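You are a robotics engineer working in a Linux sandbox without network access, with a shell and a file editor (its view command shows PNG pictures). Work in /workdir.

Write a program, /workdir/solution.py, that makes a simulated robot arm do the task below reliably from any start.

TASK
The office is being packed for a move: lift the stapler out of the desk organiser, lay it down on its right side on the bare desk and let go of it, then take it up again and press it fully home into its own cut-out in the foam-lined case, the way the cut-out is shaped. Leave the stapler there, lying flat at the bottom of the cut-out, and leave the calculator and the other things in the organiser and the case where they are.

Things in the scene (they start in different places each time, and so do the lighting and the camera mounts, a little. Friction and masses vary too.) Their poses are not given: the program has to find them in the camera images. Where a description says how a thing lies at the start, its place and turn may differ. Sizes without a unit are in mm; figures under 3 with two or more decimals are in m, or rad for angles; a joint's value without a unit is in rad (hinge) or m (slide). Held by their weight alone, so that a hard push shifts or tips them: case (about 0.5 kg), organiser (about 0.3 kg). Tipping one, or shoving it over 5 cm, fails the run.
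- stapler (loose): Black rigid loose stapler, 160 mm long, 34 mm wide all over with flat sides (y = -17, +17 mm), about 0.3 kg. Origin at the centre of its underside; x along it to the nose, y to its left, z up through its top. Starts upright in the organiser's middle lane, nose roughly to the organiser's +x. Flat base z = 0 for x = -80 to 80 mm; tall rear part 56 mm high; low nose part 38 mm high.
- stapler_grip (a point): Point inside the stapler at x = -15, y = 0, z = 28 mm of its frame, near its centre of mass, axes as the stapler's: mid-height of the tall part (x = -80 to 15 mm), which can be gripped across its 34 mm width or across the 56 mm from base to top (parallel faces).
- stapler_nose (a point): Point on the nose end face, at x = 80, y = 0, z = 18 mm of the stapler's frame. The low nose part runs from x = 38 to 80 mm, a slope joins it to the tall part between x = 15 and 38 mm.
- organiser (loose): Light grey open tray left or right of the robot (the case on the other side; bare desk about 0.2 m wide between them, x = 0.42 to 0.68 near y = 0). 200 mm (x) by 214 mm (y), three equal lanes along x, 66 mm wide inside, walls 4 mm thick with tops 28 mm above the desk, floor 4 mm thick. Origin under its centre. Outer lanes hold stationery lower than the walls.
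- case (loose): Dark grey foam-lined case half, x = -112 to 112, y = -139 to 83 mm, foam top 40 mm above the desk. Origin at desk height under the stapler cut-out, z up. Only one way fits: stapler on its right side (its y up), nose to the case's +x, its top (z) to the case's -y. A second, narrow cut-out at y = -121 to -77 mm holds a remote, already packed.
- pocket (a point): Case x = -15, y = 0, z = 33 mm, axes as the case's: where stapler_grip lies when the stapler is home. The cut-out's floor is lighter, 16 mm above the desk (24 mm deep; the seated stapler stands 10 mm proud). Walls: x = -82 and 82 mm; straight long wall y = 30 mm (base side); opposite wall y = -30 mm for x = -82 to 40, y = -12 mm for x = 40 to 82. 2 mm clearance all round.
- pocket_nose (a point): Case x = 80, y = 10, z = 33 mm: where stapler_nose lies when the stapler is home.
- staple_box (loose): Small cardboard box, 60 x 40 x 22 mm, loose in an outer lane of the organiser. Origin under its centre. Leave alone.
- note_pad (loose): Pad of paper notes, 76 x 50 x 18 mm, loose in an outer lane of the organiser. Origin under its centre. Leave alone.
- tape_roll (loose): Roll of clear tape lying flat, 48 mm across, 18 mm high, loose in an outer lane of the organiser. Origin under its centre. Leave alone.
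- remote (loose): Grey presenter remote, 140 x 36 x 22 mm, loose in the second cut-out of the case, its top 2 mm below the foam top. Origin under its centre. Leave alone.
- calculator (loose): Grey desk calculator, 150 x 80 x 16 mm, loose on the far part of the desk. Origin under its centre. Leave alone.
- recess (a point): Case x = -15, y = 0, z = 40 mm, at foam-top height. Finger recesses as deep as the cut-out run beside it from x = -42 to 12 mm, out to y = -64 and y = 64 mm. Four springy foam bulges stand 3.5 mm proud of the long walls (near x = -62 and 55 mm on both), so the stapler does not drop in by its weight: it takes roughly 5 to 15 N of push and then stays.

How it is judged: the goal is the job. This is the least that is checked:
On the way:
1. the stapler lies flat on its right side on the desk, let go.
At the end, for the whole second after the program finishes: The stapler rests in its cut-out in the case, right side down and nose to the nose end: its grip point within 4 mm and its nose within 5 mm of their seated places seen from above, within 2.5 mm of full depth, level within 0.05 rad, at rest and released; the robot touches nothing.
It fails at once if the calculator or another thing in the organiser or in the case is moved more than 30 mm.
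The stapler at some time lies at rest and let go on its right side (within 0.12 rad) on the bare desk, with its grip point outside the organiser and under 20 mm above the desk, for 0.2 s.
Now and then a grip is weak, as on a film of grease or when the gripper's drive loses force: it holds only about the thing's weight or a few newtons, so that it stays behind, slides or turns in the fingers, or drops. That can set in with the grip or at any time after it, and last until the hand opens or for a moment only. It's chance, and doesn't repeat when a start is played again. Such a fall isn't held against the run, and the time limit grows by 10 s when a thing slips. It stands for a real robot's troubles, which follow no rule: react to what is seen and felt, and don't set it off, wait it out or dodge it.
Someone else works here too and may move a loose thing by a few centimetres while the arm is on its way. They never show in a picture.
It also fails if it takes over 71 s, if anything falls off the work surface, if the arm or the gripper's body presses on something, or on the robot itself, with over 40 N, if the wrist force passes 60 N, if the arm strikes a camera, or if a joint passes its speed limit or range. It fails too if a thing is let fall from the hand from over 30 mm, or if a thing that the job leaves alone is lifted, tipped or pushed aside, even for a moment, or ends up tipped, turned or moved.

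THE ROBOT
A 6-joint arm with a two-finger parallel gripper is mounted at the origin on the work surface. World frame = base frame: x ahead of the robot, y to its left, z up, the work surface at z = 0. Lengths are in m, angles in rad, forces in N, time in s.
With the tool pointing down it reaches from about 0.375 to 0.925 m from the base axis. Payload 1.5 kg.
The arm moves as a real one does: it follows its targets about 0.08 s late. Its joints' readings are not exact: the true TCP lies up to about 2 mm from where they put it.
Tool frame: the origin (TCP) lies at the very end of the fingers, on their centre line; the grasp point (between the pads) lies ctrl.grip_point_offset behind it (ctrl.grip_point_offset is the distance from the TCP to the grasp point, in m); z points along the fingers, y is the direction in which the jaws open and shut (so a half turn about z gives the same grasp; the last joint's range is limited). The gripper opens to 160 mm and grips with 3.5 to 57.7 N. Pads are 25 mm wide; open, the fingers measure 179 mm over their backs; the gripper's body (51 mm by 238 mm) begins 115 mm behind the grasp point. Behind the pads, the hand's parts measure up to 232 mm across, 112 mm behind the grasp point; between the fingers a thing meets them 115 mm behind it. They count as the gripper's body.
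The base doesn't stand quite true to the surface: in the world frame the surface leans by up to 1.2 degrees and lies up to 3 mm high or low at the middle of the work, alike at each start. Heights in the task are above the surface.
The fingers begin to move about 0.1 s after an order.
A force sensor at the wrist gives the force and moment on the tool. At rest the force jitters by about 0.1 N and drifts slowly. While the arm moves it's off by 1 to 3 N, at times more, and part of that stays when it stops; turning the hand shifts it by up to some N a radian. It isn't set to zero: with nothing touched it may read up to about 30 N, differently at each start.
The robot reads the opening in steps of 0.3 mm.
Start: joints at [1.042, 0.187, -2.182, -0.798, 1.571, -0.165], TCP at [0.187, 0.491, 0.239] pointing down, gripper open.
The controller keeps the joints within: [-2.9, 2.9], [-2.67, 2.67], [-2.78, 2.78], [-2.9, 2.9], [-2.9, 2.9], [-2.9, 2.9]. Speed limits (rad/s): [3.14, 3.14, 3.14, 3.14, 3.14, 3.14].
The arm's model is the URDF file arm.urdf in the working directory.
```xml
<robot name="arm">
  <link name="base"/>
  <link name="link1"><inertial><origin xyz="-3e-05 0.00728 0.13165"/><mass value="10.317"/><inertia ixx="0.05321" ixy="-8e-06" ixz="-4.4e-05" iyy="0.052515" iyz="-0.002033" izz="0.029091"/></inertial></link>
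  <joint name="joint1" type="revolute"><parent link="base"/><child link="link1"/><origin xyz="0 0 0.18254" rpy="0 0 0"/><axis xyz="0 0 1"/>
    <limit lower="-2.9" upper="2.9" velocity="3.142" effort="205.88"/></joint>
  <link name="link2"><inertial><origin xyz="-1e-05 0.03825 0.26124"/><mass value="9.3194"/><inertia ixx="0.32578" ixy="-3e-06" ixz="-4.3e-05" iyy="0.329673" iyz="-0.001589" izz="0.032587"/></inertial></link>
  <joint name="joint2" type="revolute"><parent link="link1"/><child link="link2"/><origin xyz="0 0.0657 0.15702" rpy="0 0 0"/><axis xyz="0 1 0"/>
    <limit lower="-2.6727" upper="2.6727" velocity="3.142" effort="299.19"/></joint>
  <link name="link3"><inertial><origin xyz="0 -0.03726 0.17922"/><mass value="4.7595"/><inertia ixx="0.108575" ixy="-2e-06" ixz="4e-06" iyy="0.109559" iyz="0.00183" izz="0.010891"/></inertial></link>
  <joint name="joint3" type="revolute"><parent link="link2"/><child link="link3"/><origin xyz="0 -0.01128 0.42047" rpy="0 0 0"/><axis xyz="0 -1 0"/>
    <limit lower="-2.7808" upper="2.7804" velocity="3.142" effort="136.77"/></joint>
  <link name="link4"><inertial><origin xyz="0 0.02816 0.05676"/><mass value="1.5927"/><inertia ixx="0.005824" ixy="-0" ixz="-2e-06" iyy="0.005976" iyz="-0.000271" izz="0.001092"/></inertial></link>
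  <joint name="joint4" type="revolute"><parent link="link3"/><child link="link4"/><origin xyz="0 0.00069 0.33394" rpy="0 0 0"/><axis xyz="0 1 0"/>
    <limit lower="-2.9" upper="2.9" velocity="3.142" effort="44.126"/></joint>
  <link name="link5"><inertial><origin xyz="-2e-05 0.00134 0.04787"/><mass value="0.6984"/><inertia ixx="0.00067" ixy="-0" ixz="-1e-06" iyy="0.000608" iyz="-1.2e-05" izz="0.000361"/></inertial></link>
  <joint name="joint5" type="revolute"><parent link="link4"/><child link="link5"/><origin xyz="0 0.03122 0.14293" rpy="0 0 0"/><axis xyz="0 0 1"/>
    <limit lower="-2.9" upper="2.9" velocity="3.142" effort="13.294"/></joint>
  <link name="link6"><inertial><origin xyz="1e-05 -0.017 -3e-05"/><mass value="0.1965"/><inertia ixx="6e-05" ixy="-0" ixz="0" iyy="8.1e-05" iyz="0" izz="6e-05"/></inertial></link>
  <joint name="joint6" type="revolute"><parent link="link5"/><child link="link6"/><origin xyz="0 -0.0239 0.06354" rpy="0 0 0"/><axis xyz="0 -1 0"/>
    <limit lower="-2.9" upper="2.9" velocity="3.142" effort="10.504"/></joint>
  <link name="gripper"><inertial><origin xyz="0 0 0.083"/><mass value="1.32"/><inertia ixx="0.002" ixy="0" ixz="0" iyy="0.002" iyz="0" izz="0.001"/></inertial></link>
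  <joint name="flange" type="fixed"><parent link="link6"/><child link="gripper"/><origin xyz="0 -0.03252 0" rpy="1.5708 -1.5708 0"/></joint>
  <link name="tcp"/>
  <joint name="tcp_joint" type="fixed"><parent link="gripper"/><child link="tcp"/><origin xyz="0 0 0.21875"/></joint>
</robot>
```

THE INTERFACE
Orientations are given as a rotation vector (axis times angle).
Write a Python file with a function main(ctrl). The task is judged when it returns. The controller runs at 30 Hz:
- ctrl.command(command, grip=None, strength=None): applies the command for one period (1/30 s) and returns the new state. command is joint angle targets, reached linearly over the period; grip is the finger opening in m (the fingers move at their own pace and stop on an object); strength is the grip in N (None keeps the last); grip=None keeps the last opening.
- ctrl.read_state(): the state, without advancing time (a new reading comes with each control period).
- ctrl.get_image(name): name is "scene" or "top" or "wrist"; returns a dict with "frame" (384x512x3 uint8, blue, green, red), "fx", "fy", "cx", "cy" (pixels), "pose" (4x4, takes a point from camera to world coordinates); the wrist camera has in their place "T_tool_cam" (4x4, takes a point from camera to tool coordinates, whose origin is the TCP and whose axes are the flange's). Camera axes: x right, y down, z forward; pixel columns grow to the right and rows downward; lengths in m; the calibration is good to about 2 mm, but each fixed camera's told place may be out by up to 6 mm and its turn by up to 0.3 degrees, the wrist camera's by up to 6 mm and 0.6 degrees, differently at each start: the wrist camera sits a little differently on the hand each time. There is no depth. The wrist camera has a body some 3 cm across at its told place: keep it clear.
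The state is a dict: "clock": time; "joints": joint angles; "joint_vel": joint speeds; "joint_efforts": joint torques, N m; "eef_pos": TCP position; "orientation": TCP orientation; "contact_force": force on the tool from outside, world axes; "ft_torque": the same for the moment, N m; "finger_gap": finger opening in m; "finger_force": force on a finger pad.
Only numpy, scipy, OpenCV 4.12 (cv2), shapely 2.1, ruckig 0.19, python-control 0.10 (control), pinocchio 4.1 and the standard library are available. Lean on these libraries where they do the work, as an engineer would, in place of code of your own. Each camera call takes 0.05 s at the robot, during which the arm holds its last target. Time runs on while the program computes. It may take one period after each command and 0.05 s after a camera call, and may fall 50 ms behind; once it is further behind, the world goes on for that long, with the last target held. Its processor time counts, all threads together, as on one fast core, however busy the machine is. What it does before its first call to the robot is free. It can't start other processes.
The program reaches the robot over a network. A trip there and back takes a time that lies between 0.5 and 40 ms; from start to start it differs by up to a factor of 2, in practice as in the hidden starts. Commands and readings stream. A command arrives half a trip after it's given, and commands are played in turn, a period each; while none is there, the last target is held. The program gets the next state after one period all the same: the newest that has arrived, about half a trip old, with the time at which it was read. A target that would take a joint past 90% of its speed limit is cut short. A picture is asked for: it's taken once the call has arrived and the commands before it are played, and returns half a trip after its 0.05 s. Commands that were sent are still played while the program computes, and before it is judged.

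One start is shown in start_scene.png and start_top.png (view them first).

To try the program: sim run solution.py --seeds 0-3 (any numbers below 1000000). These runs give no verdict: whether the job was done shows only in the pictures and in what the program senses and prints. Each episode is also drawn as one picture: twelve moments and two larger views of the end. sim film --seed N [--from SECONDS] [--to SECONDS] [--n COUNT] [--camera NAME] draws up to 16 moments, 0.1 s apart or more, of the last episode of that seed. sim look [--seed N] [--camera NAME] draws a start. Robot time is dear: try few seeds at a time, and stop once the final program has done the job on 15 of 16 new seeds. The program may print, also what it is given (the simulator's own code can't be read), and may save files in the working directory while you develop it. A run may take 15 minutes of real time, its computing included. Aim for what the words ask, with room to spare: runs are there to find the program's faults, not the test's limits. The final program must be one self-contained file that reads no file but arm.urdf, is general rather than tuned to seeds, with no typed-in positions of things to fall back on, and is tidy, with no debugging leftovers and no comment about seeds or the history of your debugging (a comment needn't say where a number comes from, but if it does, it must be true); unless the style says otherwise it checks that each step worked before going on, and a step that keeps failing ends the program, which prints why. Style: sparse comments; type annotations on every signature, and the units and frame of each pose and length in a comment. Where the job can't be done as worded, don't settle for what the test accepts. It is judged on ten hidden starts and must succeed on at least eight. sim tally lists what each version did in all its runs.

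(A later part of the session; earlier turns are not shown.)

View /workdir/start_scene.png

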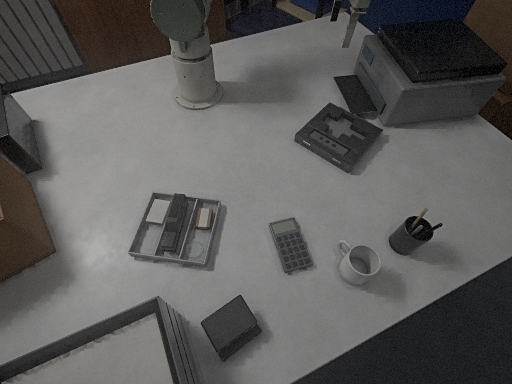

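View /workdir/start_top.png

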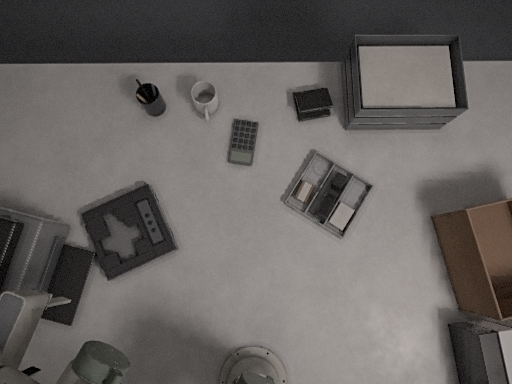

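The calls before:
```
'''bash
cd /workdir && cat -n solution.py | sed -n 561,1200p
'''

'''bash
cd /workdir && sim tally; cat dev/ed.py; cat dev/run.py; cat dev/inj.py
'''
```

```text
   561	CUT_OUT_DEPTH = 24 * MM
   562	GRIP_POINT = shift(-15 * MM, 0, 28 * MM)  # stapler frame
   563	SEATED = shift(0, 28 * MM, 33 * MM) @ turn(X * np.pi / 2)  # stapler, case frame
   564	# From seated to where the camera sees the case's front and both its sides; case frame.
   565	SIGHTING = shift(32 * MM, -24 * MM, CUT_OUT_DEPTH + 34 * MM)
   566	ROLL = 45 * DEG  # well past the stapler's balance point, with the hand still clear of the desk
   567	TURNED_ROUND = shift(30 * MM) @ turn(Z * np.pi)  # a spot's frame, for the same place end for end
   568	ACROSS_THE_DESK = np.arange(60, 121, 10) * DEG  # headings that can be reached either way round
   569	ACROSS_JAWS = turn(X * np.pi / 2)  # tool frame: x and y lie in the pads' plane
   570	
   571	
   572	@dataclass(frozen=True)
   573	class Stance:
   574	    """A way for the stapler to lie, and how it is gripped from above when it does."""
   575	    roll: float  # about the stapler's x
   576	    width: float  # between the fingers
   577	    height: float
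   578	    fingertips: float  # height of the TCP above the stapler's underside
   579	
   580	    @property
   581	    def on_side(self) -> bool:
   582	        return self.width > self.height
   583	
   584	    def resting(self, spot: Array) -> Array:
   585	        """The stapler's pose with its grip point over the origin of a frame on the ground."""
   586	        return spot @ shift(z=self.height / 2) @ turn(X * self.roll) @ inv(GRIP_POINT)
   587	
   588	    def spot(self, stapler: Array) -> Array:
   589	        return stapler @ inv(self.resting(np.eye(4)))
   590	
   591	    def in_hand(self) -> Array:
   592	        """The stapler's pose in the tool frame."""
   593	        return inv(shift(z=self.fingertips) @ DOWN) @ self.resting(np.eye(4))
   594	
   595	
   596	UPRIGHT = Stance(0.0, 34 * MM, 56 * MM, 31 * MM)
   597	RIGHT_SIDE = Stance(np.pi / 2, 56 * MM, 34 * MM, 7 * MM)
   598	UPSIDE_DOWN = Stance(np.pi, 34 * MM, 56 * MM, 31 * MM)
   599	LEFT_SIDE = Stance(-np.pi / 2, 56 * MM, 34 * MM, 7 * MM)
   600	STANCES = (UPRIGHT, RIGHT_SIDE, UPSIDE_DOWN, LEFT_SIDE)
   601	
   602	
   603	def lowest(stapler: Array) -> float:
   604	    return float(apply(stapler, STAPLER_CORNERS)[:, 2].min())
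   605	
   606	
   607	def belief(view: View, model: Array, stapler: Array) -> float:
   608	    """The edge score of a pose, or zero if the picture is not black there or it is underground."""
   609	    shades = view.brightness(apply(stapler, STAPLER_CORE))
   610	    black = len(shades) > 5 and np.percentile(shades, 70) < 0.6
   611	    return view.score(model, stapler) if black and lowest(stapler) > -12 * MM else 0.0
   612	
   613	
   614	def displacement(one: Array, other: Array) -> float:
   615	    """How far the stapler's corners are apart in two poses, at most."""
   616	    return float(np.linalg.norm(apply(one - other, STAPLER_CORNERS), axis=1).max())
   617	
   618	
   619	def above(pose: Array, height: float) -> Array:
   620	    """The tool pointing down at a height over a frame, with that frame's heading."""
   621	    return levelled(pose) @ shift(z=height) @ DOWN
   622	
   623	
   624	def over(spot: Array, thing: Array, plan: Array, margin: float) -> bool:
   625	    point = (inv(thing) @ spot)[:2, 3]
   626	    return bool(((point > plan.min(0) - margin) & (point < plan.max(0) + margin)).all())
   627	
   628	
   629	class Job:
   630	    def __init__(self, ctrl: Any) -> None:
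   631	        self.arm = Arm(ctrl)
   632	        self.stance = UPRIGHT
   633	        self.held = np.eye(4)  # stapler, tool frame
   634	        self.aim = np.zeros(2)  # correction learnt by touch, along the case's x and y
   635	        self.surveyed = False  # whether the case's height and tilt are known
   636	        self.pressed = False
   637	        view = self.top_view()
   638	        radius = np.linalg.norm(MAP_CELLS, axis=2)
   639	        allowed = (radius > 0.35) & (radius < 0.9)
   640	        self.case = find_from_above(view, "case", CASE_SHADES, CASE_MARKED, allowed)
   641	        allowed &= np.linalg.norm(MAP_CELLS - self.case[:2, 3], axis=2) > 0.2
   642	        self.organiser = find_from_above(view, "organiser", ORGANISER_SHADES, ORGANISER, allowed)
   643	        if self.organiser[0, 0] < 0:
   644	            self.organiser = self.organiser @ turn(Z * np.pi)
   645	        self.stapler = self.organiser  # where it was last seen or is thought to lie
   646	        soft = cv2.GaussianBlur(view.plan_view(10 * MM), (0, 0), 1.0)
   647	        slope = np.hypot(cv2.Sobel(soft, cv2.CV_32F, 1, 0), cv2.Sobel(soft, cv2.CV_32F, 0, 1)) / 8
   648	        self.bare = (slope < 0.035).astype(np.uint8)  # desk map: 1 where the picture has no edge
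   649	
   650	    def say(self, text: str) -> None:
   651	        print(f"{self.arm.state['clock']:5.1f} s: {text}")
   652	
   653	    def top_view(self) -> View:
   654	        shot = self.arm.ctrl.get_image("top")
   655	        return View(shot, np.array(shot["pose"]))
   656	
   657	    def free_spot(self, yaws: Array = np.arange(0, 141, 10) * DEG) -> Array:
   658	        """A frame on the bare desk with room for the stapler and, on its right, for the hand."""
   659	        case, score = self.top_view().search(CASE_MARKED, self.case, self.case, (0.06, 0.06),
   660	                                             15 * DEG, 4 * MM)
   661	        if score > 0.5 and apart(case, self.case) > 12 * MM:
   662	            self.case = case
   663	        bare = self.bare.copy()
   664	        for pose, plan in ((self.case, CASE_PLAN), (self.organiser, ORGANISER_PLAN)):
   665	            paint(bare, (apply(pose, at_height(plan, 0.0))[:, :2] - MAP_ORIGIN) / CELL, 0)
   666	        room = cv2.distanceTransform(bare, cv2.DIST_L2, 5) * CELL
   667	        needed = np.array([*product(range(-65, 96, 20), (-35, 0, 35)), (0, 60),
   668	                           *product((-30, 30), range(-190, -60, 20))]) * MM  # spot frame
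   669	        places = MAP_CELLS[::2, ::2].reshape(-1, 2)
   670	        radius = np.linalg.norm(places, axis=1)
   671	        places = places[(radius > 0.41) & (radius < 0.62) & (np.abs(places[:, 1]) < 0.2)]
   672	        options = []
   673	        for yaw in yaws:
   674	            points = places[:, None] + needed @ turn(Z * yaw)[:2, :2].T
   675	            cells = ((points - MAP_ORIGIN) / CELL).round().astype(int)
   676	            clearance = room[cells[..., 1], cells[..., 0]].min(1)
   677	            merit = (np.minimum(clearance, 0.06) - 0.004 * abs(yaw - 60 * DEG)
   678	                     - 0.03 * np.linalg.norm(places - [0.5, 0], axis=1)
   679	                     - 0.15 * np.maximum(0.46 - np.linalg.norm(places, axis=1), 0.0))
   680	            leans_inward = np.arctan2(places[:, 1], places[:, 0]) > yaw + 10 * DEG
   681	            k = np.where(leans_inward, -np.inf, merit).argmax()
   682	            options.append((shift(*places[k]) @ turn(Z * yaw), clearance[k], merit[k]))
   683	        spot, clearance, _ = best_of(options)
   684	        if clearance < CELL:
   685	            raise Failure("there is no room on the desk to lay the stapler down")
   686	        return spot
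   687	
   688	    # Finding things
   689	
   690	    def spot_in_lane(self, view: View) -> tuple[Array, float]:
   691	        lane = self.organiser @ shift(z=4 * MM)
   692	        pose, _ = best_of([view.search(STAPLER, lane @ turn(Z * yaw), lane, (24 * MM, 18 * MM),
   693	                                       10 * DEG, 1.5 * MM) for yaw in (0, np.pi)])
   694	        pose = view.refine(STAPLER, pose, pose, slack(3, 3, 1.5, 0.3, 0.3, 2), (3, 2)).pose
   695	        return pose, belief(view, STAPLER, pose)
   696	
   697	    def find_in_organiser(self) -> bool:
   698	        arm = self.arm
   699	        for _ in range(3):
   700	            arm.move(above(self.organiser @ shift(-10 * MM), VIEW_HEIGHT))
   701	            view, guess = arm.look(), levelled(self.organiser)
   702	            pose, _ = view.search(ORGANISER, guess, guess, (0.07, 0.07), 25 * DEG, 4 * MM)
   703	            pose, _ = view.search(ORGANISER, pose, pose, (4 * MM, 4 * MM), 2 * DEG, MM)
   704	            fit = view.refine(ORGANISER, pose, pose, slack(5, 5, 6, 0.8, 0.8, 2))
   705	            self.organiser = fit.pose
   706	            if apart(fit.pose, guess) < 25 * MM and fit.support > 0.5:
   707	                pose, score = self.spot_in_lane(view)
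   708	                if score > 0.33:
   709	                    self.stance, self.stapler = UPRIGHT, pose
   710	                return score > 0.33
   711	        return False
   712	
   713	    def on_bare_desk(self, spot: Array, margin: float = 0.0) -> bool:
   714	        return not (over(spot, self.organiser, ORGANISER_PLAN, margin)
   715	                    or over(spot, self.case, CASE_PLAN, margin))
   716	
   717	    def edges(self, stance: Stance, stapler: Array) -> Array:
   718	        """The edge model that suits the ground the stapler lies on."""
   719	        on_foam = stance.on_side and over(stance.spot(stapler), self.case, CASE_PLAN, 0.0)
   720	        return STAPLER_ON_FOAM if on_foam else STAPLER
   721	
   722	    def polish(self, view: View, stance: Stance, pose: Array,
   723	               errors: Array) -> tuple[Stance, Array, float]:
   724	        model = self.edges(stance, pose)
   725	        pose, _ = view.search(model, pose, levelled(stance.spot(pose)), (9 * MM, 6 * MM),
   726	                              4 * DEG, 1.5 * MM)
   727	        pose = view.refine(model, pose, stance.spot(pose), errors).pose
   728	        score = belief(view, model, pose)
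   729	        if stance is UPSIDE_DOWN:  # a plain dark bar: so is an upright stapler or a lane in shadow
   730	            spot = stance.spot(pose)
   731	            inlay = max(view.score(MARKS, UPRIGHT.resting(spot)), 0.0)
   732	            score = score - inlay if self.on_bare_desk(spot) else 0.0
   733	        return stance, pose, score
   734	
   735	    def spot_anywhere(self, view: View, centre: Array) -> tuple[Stance, Array, float]:
   736	        """Tries each way the stapler can lie, on each surface near a frame on the desk."""
   737	        grounds = [(0.0, STAPLER)]
   738	        if over(centre, self.organiser, ORGANISER_PLAN, 0.08):
   739	            grounds += [(WALL_TOP / 2, STAPLER), (WALL_TOP, STAPLER)]
   740	        if over(centre, self.case, CASE_PLAN, 0.08):
   741	            grounds += [(FOAM_TOP / 2, STAPLER), (FOAM_TOP - 5 * MM, STAPLER_ON_FOAM)]
   742	        rough = []
   743	        for stance, (height, model) in product(STANCES, grounds):
   744	            spot = centre @ shift(z=height)
   745	            model, step = (model, 4 * MM) if stance.on_side else (STAPLER, 5 * MM)
   746	            rough.append((stance, *view.search(model, stance.resting(spot), spot, (0.09, 0.09),
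   747	                                               45 * DEG, step)))
   748	        rough.sort(key=lambda result: -result[-1])
   749	        loose = slack(5, 5, 10, 4, 5, 3)
   750	        fine = sorted((self.polish(view, stance, pose, loose) for stance, pose, _ in rough[:8]),
   751	                      key=lambda result: -result[-1])
   752	        stance, pose, score = fine[0]
   753	        spot = stance.spot(pose)
   754	        if score > 0.7 and tilt(spot) < 5 * DEG:
   755	            return self.polish(view, stance, stance.resting(levelled(spot)),
   756	                               slack(3, 3, 4, 0.7, 0.7, 2))
   757	        leans = [turn(X * roll * DEG) @ turn(Y * pitch * DEG)
   758	                 for roll, pitch in product((-20, 0, 20), (-12, 0, 12))]
   759	        return best_of([fine[0]] + [
   760	            self.polish(view, stance, stance.resting(stance.spot(pose) @ lean), loose)
   761	            for (stance, pose, _), lean in product(fine[:2], leans)])
   762	
   763	    def find_on_desk(self) -> bool:
   764	        """Looks for the stapler lying as, and about where, it is thought to lie."""
   765	        spot = levelled(self.stance.spot(self.stapler))
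   766	        self.arm.move(above(spot @ shift(10 * MM), 0.11))
   767	        view = self.arm.look()
   768	        pose, _ = view.search(STAPLER, self.stance.resting(spot), spot, (0.05, 0.05), 20 * DEG,
   769	                              3.5 * MM)
   770	        _, pose, score = self.polish(view, self.stance, pose, slack(3, 3, 3, 0.7, 0.7, 2))
   771	        if score > 0.6:
   772	            self.stapler = pose
   773	        return score > 0.6
   774	
   775	    def find_on_case(self) -> bool:
   776	        """Looks for the stapler on its right side in or over the cut-out."""
   777	        view, fits = self.survey_case(), []
   778	        for rise, pitch in ((0, 0), (12, 0), (24, 0), (14, -10), (14, 10)):  # mm, degrees
   779	            start = self.case @ shift(15 * MM, -10 * MM, rise * MM) @ turn(Y * pitch * DEG) @ SEATED
   780	            pose, _ = view.search(STAPLER_ON_FOAM, start, self.case, (0.04, 0.03), 12 * DEG,
   781	                                  3 * MM)
   782	            _, pose, score = self.polish(view, RIGHT_SIDE, pose, slack(3, 3, 5, 0.5, 2, 2))
   783	            spot = inv(self.case) @ RIGHT_SIDE.spot(pose)
   784	            in_foam = spot[2, 3] < FOAM_TOP - 15 * MM and apart(spot, shift(-15 * MM)) > 8 * MM
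   785	            fits.append((pose, 0.0 if in_foam else score - 0.02 * len(fits)))
   786	        pose, score = best_of(fits)
   787	        if score > 0.6:
   788	            self.stance, self.stapler = RIGHT_SIDE, pose
   789	        return score > 0.6
   790	
   791	    def find_stapler(self) -> None:
   792	        """Looks where it is thought to lie, then all around there."""
   793	        self.arm.opening = FULL_OPENING
   794	        spot = levelled(self.stance.spot(self.stapler))
   795	        if self.stance is UPRIGHT and over(spot, self.organiser, LANES[1], 0.0):
   796	            found = self.find_in_organiser()
   797	        elif over(spot, self.case, CUT_OUT, 0.0):
   798	            found = self.find_on_case()
   799	        else:
   800	            found = abs(spot[2, 3]) < 10 * MM and self.find_on_desk()
   801	        if found:
   802	            return
   803	        spot[2, 3] = 0.0
   804	        for aside in (0.0, -0.08, 0.08):
   805	            centre = spot @ shift(y=aside)
   806	            self.arm.move(above(centre, VIEW_HEIGHT + 0.03))
   807	            stance, pose, score = self.spot_anywhere(self.arm.look(), centre)
   808	            if score > 0.5:
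   809	                self.stance, self.stapler = stance, pose
   810	                return
   811	        raise Failure("cannot find the stapler")
   812	
   813	    def find_case(self, view: View) -> bool:
   814	        """Updates the case's pose; True if it is well seen and near where it was thought to be."""
   815	        guess = self.case
   816	        if self.surveyed:  # it can only have slid on the desk
   817	            rises, errors = [0.0], slack(3, 3, 0.7, 0.1, 0.1, 1)
< truncated lines 258-324 >
...fit.support > 0.5:
   885	            self.held = inv(tool) @ fit.pose
   886	        return displacement(self.held, before)
   887	
   888	    def touch_down(self, goal: Array, doubt: float) -> None:
   889	        """Lowers the tool until the stapler touches, within doubt of the height of goal."""
   890	        arm = self.arm
   891	        if arm.move(shift(z=doubt) @ goal, 0.025, guard=6):
   892	            if not arm.push(-Z, doubt + 25 * MM, 3.5, 0.011, arm.rest(4)):
   893	                raise Failure("did not feel the ground under the stapler")
   894	        arm.rest(3)
   895	
   896	    def put_down(self, spot: Array) -> None:
   897	        arm = self.arm
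   898	        self.stapler = self.stance.resting(spot)
   899	        goal = self.stapler @ inv(self.held)
   900	        arm.move(shift(z=0.03) @ goal, 0.2)
   901	        self.touch_down(goal, 6 * MM)
   902	
   903	    def let_go(self) -> None:
   904	        arm = self.arm
   905	        arm.fingers(arm.opening or arm.gap + 16 * MM)
   906	        arm.rise_to(min(arm.target[2, 3] + 0.06, VIEW_HEIGHT))
   907	
   908	    def grip(self, square: bool = True) -> None:
   909	        """Shuts the fingers; a stapler that is not square to them may be held corner to corner."""
   910	        arm, width = self.arm, self.stance.width
   911	        least, most = (width - 2 * MM, width + 2 * MM) if square else (32 * MM, 68 * MM)
   912	        arm.fingers(0.0)
   913	        if not least < arm.gap < most or arm.state["finger_force"] < GRIP_FORCE / 2:
   914	            raise Setback("the fingers have no firm hold")
   915	        arm.held_width = least
   916	
   917	    def approach(self) -> None:
   918	        """Brings the open fingers just over the stapler and makes sure that it is still there."""
   919	        arm, stance = self.arm, self.stance
   920	        clear_above = shift(z=stance.fingertips - stance.height - 18 * MM)
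   921	        arm.move(self.stapler @ inv(self.held) @ clear_above)
   922	        view, model = arm.look(), self.edges(stance, self.stapler)
   923	        spot = stance.spot(self.stapler)
   924	        self.stapler = view.refine(model, self.stapler, spot, slack(2, 2, 1, 0.3, 0.3, 1)).pose
   925	        other, _ = view.search(model, self.stapler, spot, (0.03, 0.02), 8 * DEG, 2 * MM)
   926	        score = belief(view, model, self.stapler)
   927	        if score < 0.2 or belief(view, model, other) > score + 0.1:
   928	            raise Setback("the stapler is no longer where it was seen")
   929	
   930	    def pick(self) -> None:
   931	        arm, stance, flat = self.arm, self.stance, self.lies_flat()
   932	        self.held = stance.in_hand()
   933	        spot = stance.spot(self.stapler)
   934	        if not flat:  # the fingers come down square to the desk and stay above walls and foam
   935	            ground = (self.case[2, 3] + FOAM_TOP if over(spot, self.case, CASE_PLAN, 0.03)
   936	                      else self.organiser[2, 3] + WALL_TOP)
   937	            grasp = above(spot @ shift(z=stance.fingertips), 0.0)
   938	            grasp[2, 3] = max(grasp[2, 3], ground + 4 * MM)
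   939	            self.held = inv(grasp) @ self.stapler
   940	        finger_backs = [spot @ shift(y=side * (stance.width / 2 + 25 * MM)) for side in (-1, 1)]
   941	        hemmed_in = self.on_bare_desk(spot) and not all(self.on_bare_desk(back, 10 * MM)
   942	                                                        for back in finger_backs)
   943	        arm.opening = stance.width + (40 if not flat else 8 if hemmed_in else 30) * MM
   944	        self.approach()
   945	        grasp = self.stapler @ inv(self.held)
   946	        if not arm.move(grasp, 0.045 if flat and not hemmed_in else 0.025, guard=9):
   947	            if arm.tool[2, 3] > grasp[2, 3] + 8 * MM:
   948	                raise Setback("the fingers met something on the way down")
   949	            arm.move(shift(z=2 * MM) @ arm.tool)
   950	            self.held = inv(arm.target) @ self.stapler
   951	        arm.settle()
   952	        self.grip(square=flat)
   953	        arm.rise_to(arm.target[2, 3] + (LIFT if flat else LIFT + 0.02))
   954	        if not flat:
   955	            self.held = stance.in_hand()
   956	        elif self.gauge(arm.look()) > 7 * MM:
   957	            self.put_down(stance.spot(self.stapler))
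   958	            raise Setback("the stapler shifted in the fingers as it was lifted")
   959	
   960	    def return_to_desk(self, spot: Array) -> None:
   961	        """Sets the stapler down on a frame on the bare desk, the way up it is held."""
   962	        arm = self.arm
   963	        arm.move(above(spot, max(arm.target[2, 3], 0.1)), 0.3)
   964	        self.gauge(arm.look())
   965	        self.put_down(spot)
   966	
   967	    def lay_down(self) -> None:
   968	        """Leans the standing stapler on an edge of its right side and lowers it on one finger."""
   969	        arm, stance = self.arm, self.stance
   970	        if stance is UPRIGHT:
   971	            spot, facing = self.free_spot(), np.eye(4)
   972	        else:
   973	            spot, facing = self.free_spot(ACROSS_THE_DESK), TURNED_ROUND
   974	        arm.move(stance.resting(spot @ facing @ shift(z=LIFT + 5 * MM)) @ inv(self.held), 0.25)
   975	        if self.gauge(arm.look()) > 7 * MM:
   976	            self.put_down(spot @ facing)
   977	            raise Setback("the stapler shifted in the fingers as it was carried")
   978	        pivot = spot @ shift(y=28 * MM)
   979	        standing = stance.resting(shift(y=17 * MM) @ facing)  # stapler, pivot frame
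   980	        leaning = turn(X * ROLL) @ standing
   981	        arm.move(stance.resting(spot @ facing @ shift(z=22 * MM)) @ inv(self.held))
   982	        arm.move(pivot @ shift(z=16 * MM) @ leaning @ inv(self.held))
   983	        self.touch_down(pivot @ leaning @ inv(self.held), 8 * MM)
   984	        pivot, gap = shift(z=(arm.tool @ self.held @ inv(leaning))[2, 3]) @ pivot, 50 * MM
   985	        self.stance, self.stapler = RIGHT_SIDE, pivot @ turn(X * np.pi / 2) @ standing
   986	
   987	        def cradle(roll: float, lean: float, back: float = 0.0) -> Array:
   988	            """The tool with the stapler's top edge resting just behind the lower fingertip."""
   989	            top_edge = apply(turn(X * roll), 56 * MM * Z) - back * Y
   990	            finger = pivot @ shift(*top_edge) @ turn(X * lean) @ DOWN
   991	            return finger @ shift(y=-gap / 2, z=7 * MM) @ facing
   992	
   993	        arm.fingers(gap)
   994	        if (arm.move(cradle(58 * DEG, 42 * DEG), 0.06, guard=12)
   995	                and arm.move(cradle(72 * DEG, 37 * DEG), 0.05, guard=12)):
   996	            arm.move(cradle(72 * DEG, 37 * DEG, 16 * MM), 0.04, guard=12)
   997	        arm.move(shift(z=0.04) @ cradle(72 * DEG, 37 * DEG, 24 * MM))
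   998	
   999	    def turn_over(self) -> None:
  1000	        """Takes the stapler from its left side to its right in two quarter turns, end over end."""
  1001	        arm, spot = self.arm, self.free_spot(ACROSS_THE_DESK)
  1002	        self.return_to_desk(spot @ TURNED_ROUND)
  1003	        quarter = turn(-Y * np.pi / 2)
  1004	        centre = levelled(arm.tool @ self.held @ GRIP_POINT)
  1005	        slant = turn(Y * np.pi / 4) @ DOWN @ shift(z=arm.ctrl.grip_point_offset)
  1006	        # The pads sit off centre, on the side that is or will be uppermost, to clear the desk.
  1007	        for offset, rise in ((shift(z=7 * MM), 48 * MM), (shift(7 * MM), -48 * MM)):
  1008	            lying = arm.tool @ self.held
  1009	            arm.fingers(LEFT_SIDE.width + 20 * MM)
  1010	            arm.move(centre @ offset @ slant)
  1011	            arm.settle()
  1012	            self.held = inv(arm.tool) @ lying
  1013	            self.grip()
  1014	            lift = shift(z=64 * MM + min(rise, 0.0))
  1015	            arm.move(lift @ centre @ offset @ slant)
  1016	            arm.move(lift @ centre @ quarter @ offset @ slant)
  1017	            centre = shift(z=rise) @ centre
  1018	            self.touch_down(centre @ quarter @ offset @ slant, 6 * MM)
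  1019	        self.stance, self.stapler = RIGHT_SIDE, RIGHT_SIDE.resting(spot)
  1020	
  1021	    def marks_in_hand(self, view: View) -> Array:
  1022	        """Pose (tool frame) from the steel parts alone, which show against any background."""
  1023	        tool = self.arm.tool
  1024	        return inv(tool) @ view.refine(MARKS, tool @ self.held, tool,
  1025	                                       slack(4, 1, 0.1, 0.01, 0.01, 0.5), (8, 4, 2)).pose
  1026	
  1027	    def insert(self) -> None:
  1028	        """Carries the stapler to the case, pushes it into the cut-out and lets go."""
  1029	        arm = self.arm
  1030	        reference = self.marks_in_hand(arm.look())
  1031	        arm.rise_to(arm.target[2, 3] + self.case[2, 3] + FOAM_TOP + 30 * MM
  1032	                    - lowest(arm.target @ self.held))
  1033	        for _ in range(6):
  1034	            hover = levelled(self.case) @ SIGHTING @ SEATED
  1035	            arm.move(hover @ inv(self.held), 0.3)
  1036	            view = arm.look()
  1037	            if displacement(self.marks_in_hand(view), reference) > 2.2 * MM:
  1038	                self.return_to_desk(self.free_spot())
  1039	                raise Setback("the stapler shifted in the fingers on the way to the case")
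  1040	            view.hide(apply(arm.tool @ self.held, STAPLER_CORNERS))
  1041	            if self.find_case(view) and self.push_in():
  1042	                self.stapler = self.case @ SEATED
  1043	                return self.let_go()
  1044	        raise Failure("cannot line the stapler up with the cut-out")
  1045	
  1046	    def push_in(self) -> bool:
  1047	        """False if the stapler catches on the foam's top; it is then lifted clear again."""
  1048	        arm, down = self.arm, -self.case[:3, 2]
  1049	        seated = self.case @ shift(*self.aim) @ SEATED @ inv(self.held)
  1050	        start = shift(*-down * (CUT_OUT_DEPTH + 5 * MM)) @ seated
  1051	        arm.move(shift(*-down * 9 * MM) @ start, 0.2)
  1052	        if not arm.move(start, 0.04, guard=7):
  1053	            self.say("the stapler met the foam too soon")
  1054	            arm.move(shift(*-down * 20 * MM) @ start)
  1055	            return False
  1056	        arm.settle(0.5 * MM)
  1057	        bias = arm.rest(2)
  1058	        if arm.push(down, 12 * MM, 4.0, 0.012, bias):
  1059	            depth = CUT_OUT_DEPTH - (seated - arm.tool)[:3, 3] @ down
  1060	            if depth < 2.5 * MM:
  1061	                x, y = arm.pressure_point(arm.rest(3) - bias)
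  1062	                self.aim[0] -= np.sign(x) * 2 * MM * (abs(x) > 45 * MM)
  1063	                self.aim[1] += np.sign(y) * 1.5 * MM * (abs(y) > 20 * MM or abs(x) <= 45 * MM)
  1064	                self.say("the stapler caught on the edge of the cut-out")
  1065	                arm.move(shift(*-down * 20 * MM) @ start)
  1066	                return False
  1067	        if not arm.push(down, (seated - arm.target)[:3, 3] @ down - MM, 24.0, 0.016, bias):
  1068	            arm.push(down, 10 * MM, 22.0, 0.006, bias)
  1069	        return True
  1070	
  1071	    def press_home(self) -> bool:
  1072	        """Presses both ends down with the shut fingertips; True if both are at full depth."""
  1073	        arm, down = self.arm, -self.case[:3, 2]
  1074	        top = FOAM_TOP + 10 * MM  # of the seated stapler
  1075	        proud = max(apply(inv(self.case) @ self.stapler, STAPLER_CORNERS)[:, 2].max() - top, 0.0)
  1076	        points = [(-50 * MM, 0.0), (50 * MM, 9 * MM)]  # case frame, between the bulges
  1077	        if proud > 5 * MM:
  1078	            points.insert(0, (0.0, 4 * MM))
  1079	        arm.opening, heights = 0.0, []
  1080	        for x, y in points:
  1081	            home = self.case @ shift(x, y, top) @ DOWN
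  1082	            clear = shift(*-down * (proud + 12 * MM)) @ home
  1083	            arm.move(clear)
  1084	            bias = arm.rest(3)
  1085	            arm.move(shift(*down * 8 * MM) @ clear, 0.04, guard=8)
  1086	            arm.push(down, proud + 20 * MM, 22.0, 0.008, bias)
  1087	            arm.rest(3)
  1088	            heights.append((home - arm.tool)[:3, 3] @ down)
  1089	            proud = min(proud, 3 * max(heights[-1], 0.0) + 4 * MM)
  1090	            arm.move(shift(*-down * (proud + 12 * MM)) @ home)
  1091	        ends = np.array(heights[-2:])
  1092	        self.say(f"pressed: the ends stand {(ends / MM).round(1)} mm above home")
  1093	        return bool(np.abs(ends).max() < 2 * MM)
  1094	
  1095	    # The sequence
  1096	
  1097	    def advance(self) -> None:
  1098	        """Takes the step that suits how the stapler lies."""
  1099	        if self.in_cut_out():
  1100	            self.pressed = self.press_home()
  1101	            return
  1102	        flat = self.lies_flat()
  1103	        on_desk = flat and self.on_bare_desk(self.stance.spot(self.stapler))
  1104	        self.pick()
  1105	        if self.stance is LEFT_SIDE:
  1106	            self.say("turning the stapler over from its left side")
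  1107	            self.turn_over()
  1108	            self.let_go()
  1109	        elif flat and not self.stance.on_side:
  1110	            self.lay_down()
  1111	        elif on_desk:
  1112	            self.say("took the stapler up from its right side on the desk")
  1113	            self.insert()
  1114	        else:
  1115	            self.return_to_desk(self.free_spot())
  1116	            self.let_go()
  1117	
  1118	    def run(self) -> None:
  1119	        arm = self.arm
  1120	        if not arm.calibrate():
  1121	            arm.move(above(self.organiser, VIEW_HEIGHT + 0.05))
  1122	            arm.settle()
  1123	            if not arm.calibrate():
  1124	                raise Failure("cannot make out the finger pads to calibrate the wrist camera")
  1125	        self.survey_case()
  1126	        setbacks: list[str] = []
  1127	        for _ in range(12):
  1128	            self.find_stapler()
  1129	            if self.pressed and self.in_cut_out():
  1130	                return self.say("the stapler is home")
  1131	            try:
  1132	                self.advance()
  1133	            except Setback as setback:
  1134	                self.say(str(setback))
  1135	                if isinstance(setback, Dropped):
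  1136	                    self.stapler = arm.tool @ self.held
  1137	                self.let_go()
  1138	                setbacks.append(str(setback))
  1139	                if setbacks.count(setbacks[-1]) == 4:
  1140	                    raise Failure(f"four times {setback}") from setback
  1141	        raise Failure("the stapler would not go home")
  1142	
  1143	
  1144	def main(ctrl: Any) -> None:
  1145	    try:
  1146	        Job(ctrl).run()
  1147	    except Failure as failure:
  1148	        print(f"stopped: {failure}")
```

```text
version 1, dev/probe.py: 1 runs, on seeds 1; peak wrist force 2 N, highest fall 0 mm, largest shift of a thing to be left alone 0 mm
version 2, dev/collect.py: 3 runs, on seeds 1-3; peak wrist force 10 N, highest fall 0 mm, largest shift of a thing to be left alone 0 mm
version 3, dev/run.py: 1 runs, on seeds 1; peak wrist force 60 N, highest fall 0 mm, largest shift of a thing to be left alone 0 mm
version 4, dev/collect2.py: 1 runs, on seeds 3; peak wrist force 15 N, highest fall 0 mm, largest shift of a thing to be left alone 0 mm
version 5, dev/run.py: 2 runs, on seeds 1-2; peak wrist force 31 N, highest fall 12 mm, largest shift of a thing to be left alone 34 mm
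version 6, dev/run.py: 9 runs, on seeds 3-10; peak wrist force 63 N, highest fall 5 mm, largest shift of a thing to be left alone 326 mm
version 7, dev/inj.py: 8 runs, on seeds 11-15; peak wrist force 55 N, highest fall 25 mm, largest shift of a thing to be left alone 17 mm
The program as it stands hasn't run.
s=open('solution.py').read()
def rep(a,b,n=1):
    global s
    assert s.count(a)==n,(s.count(a),a); s=s.replace(a,b)
def between(a,b,new):
    global s
    i=s.index(a); j=s.index(b,i); s=s[:i]+new+s[j:]
def save(): open('solution.py','w').write(s)
import numpy as np, pickle, os, sys, json, types
from scipy.spatial.transform import Rotation
S=types.ModuleType('sol'); sys.modules['sol']=S; exec(compile(open('solution.py').read(),'solution.py','exec'),S.__dict__)
def show(T): return ' '.join('%.1f'%a for a in np.r_[T[:3,3]*1e3,Rotation.from_matrix(T[:3,:3]).as_euler('xyz',degrees=True)])
CUR={}
def wrap(cls,name,post):
    f=getattr(cls,name)
    def g(self,*a,**k):
        CUR['job' if cls is S.Job else 'x']=self; CUR['in']=name; CUR[name]=CUR['spy'].now if 'spy' in CUR else 0
        r=f(self,*a,**k); print('   [%.1f %s]'%(CUR['spy'].now,name),post(self,a,r)); return r
    setattr(cls,name,g)
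rf=S.View.refine
def refine(self,*a,**k):
    r=rf(self,*a,**k); CUR['sup']=r.support; return r
S.View.refine=refine
sc=S.View.score
def score(self,*a):
    r=sc(self,*a); CUR['sc']=(CUR.get('sc',[])+[round(r,2)])[-5:]; return r
S.View.score=score
wrap(S.Arm,'calibrate',lambda s,a,r:'%s %.2f'%(show(s.mount),CUR['sup']))
wrap(S.Job,'spot_in_lane',lambda s,a,r:'%s | %.2f | org %s'%(show(r[0]),r[1],show(s.organiser)))
wrap(S.Job,'free_spot',lambda s,a,r:show(r))
wrap(S.Job,'gauge',lambda s,a,r:'%s d=%.1f sc %.2f F=%.0f'%(show(s.held),r*1e3,a[0].score(S.STAPLER,s.arm.tool@s.held),s.arm.state['finger_force']))
wrap(S.Job,'marks_in_hand',lambda s,a,r:'%s %.2f'%(show(r),CUR['sup']))
wrap(S.Job,'find_case',lambda s,a,r:'%s %.2f %s'%(show(s.case),CUR['sup'],r))
wrap(S.Job,'find_stapler',lambda s,a,r:'%.1f %s'%(s.stance.roll,show(s.stance.spot(s.stapler))))
wrap(S.Job,'spot_anywhere',lambda s,a,r:'%.1f %s %.2f'%(r[0].roll,show(r[0].spot(r[1])),r[2]))
wrap(S.Job,'find_on_case',lambda s,a,r:'%s %s'%(show(S.inv(s.case)@S.RIGHT_SIDE.spot(s.stapler)@S.shift(.015,0,-.016)),(r,CUR['sc'])))
wrap(S.Job,'push_in',lambda s,a,r:show(S.inv(s.case)@S.RIGHT_SIDE.spot(s.arm.tool@s.held)@S.shift(.015,0,-.016)))
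for n in ('pick','lay_down','insert','put_down'): wrap(S.Job,n,lambda s,a,r:'')
class Spy:
    def __init__(s,c): s.c=c; s.ims=[]; s.tr=[]; s.grip_point_offset=c.grip_point_offset; s.now=0; s.hook=None; CUR['spy']=s
    def read_state(s): return s.c.read_state()
    def command(s,q,grip=None,strength=None):
        if s.hook: grip,strength=s.hook(s,grip,strength)
        st=s.c.command(q,grip=grip,strength=strength); s.tr.append((np.array(q),grip,st)); s.now=st['clock']; return st
    def get_image(s,n):
        im=s.c.get_image(n); s.ims.append(dict(im,name=n,s=s.c.read_state())); return im
def main(ctrl,hook=None):
    spy=Spy(ctrl); spy.hook=hook
    try: S.main(spy)
    finally:
        key=int(abs(spy.ims[0]['pose'][0,3])*1e6)%10000
        name=f'data/run_{key}.pkl'; pickle.dump(dict(ims=spy.ims,tr=spy.tr),open(name,'wb')); print(name)
exec(open('dev/run.py').read().replace('def main(','def base('))
cfg=json.load(open('dev/inj.json')); st={}
def hook(spy,grip,strength):
    for k,(fn,delay) in enumerate(cfg.get('drop',[])):
        if fn in CUR and k not in st and spy.now>CUR[fn]+delay: st[k]=spy.now; print('   INJECT',spy.now)
        if k in st and spy.now<st[k]+cfg.get('dur',.3) and grip==0: return CUR['job'].stance.width+cfg.get('open',.002),strength
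    return grip,strength
oi=S.Job.__init__
def init(self,c): oi(self,c); self.aim=np.array(cfg.get('aim',[0,0]))*1e-3
S.Job.__init__=init
def main(ctrl): base(ctrl,hook)
```

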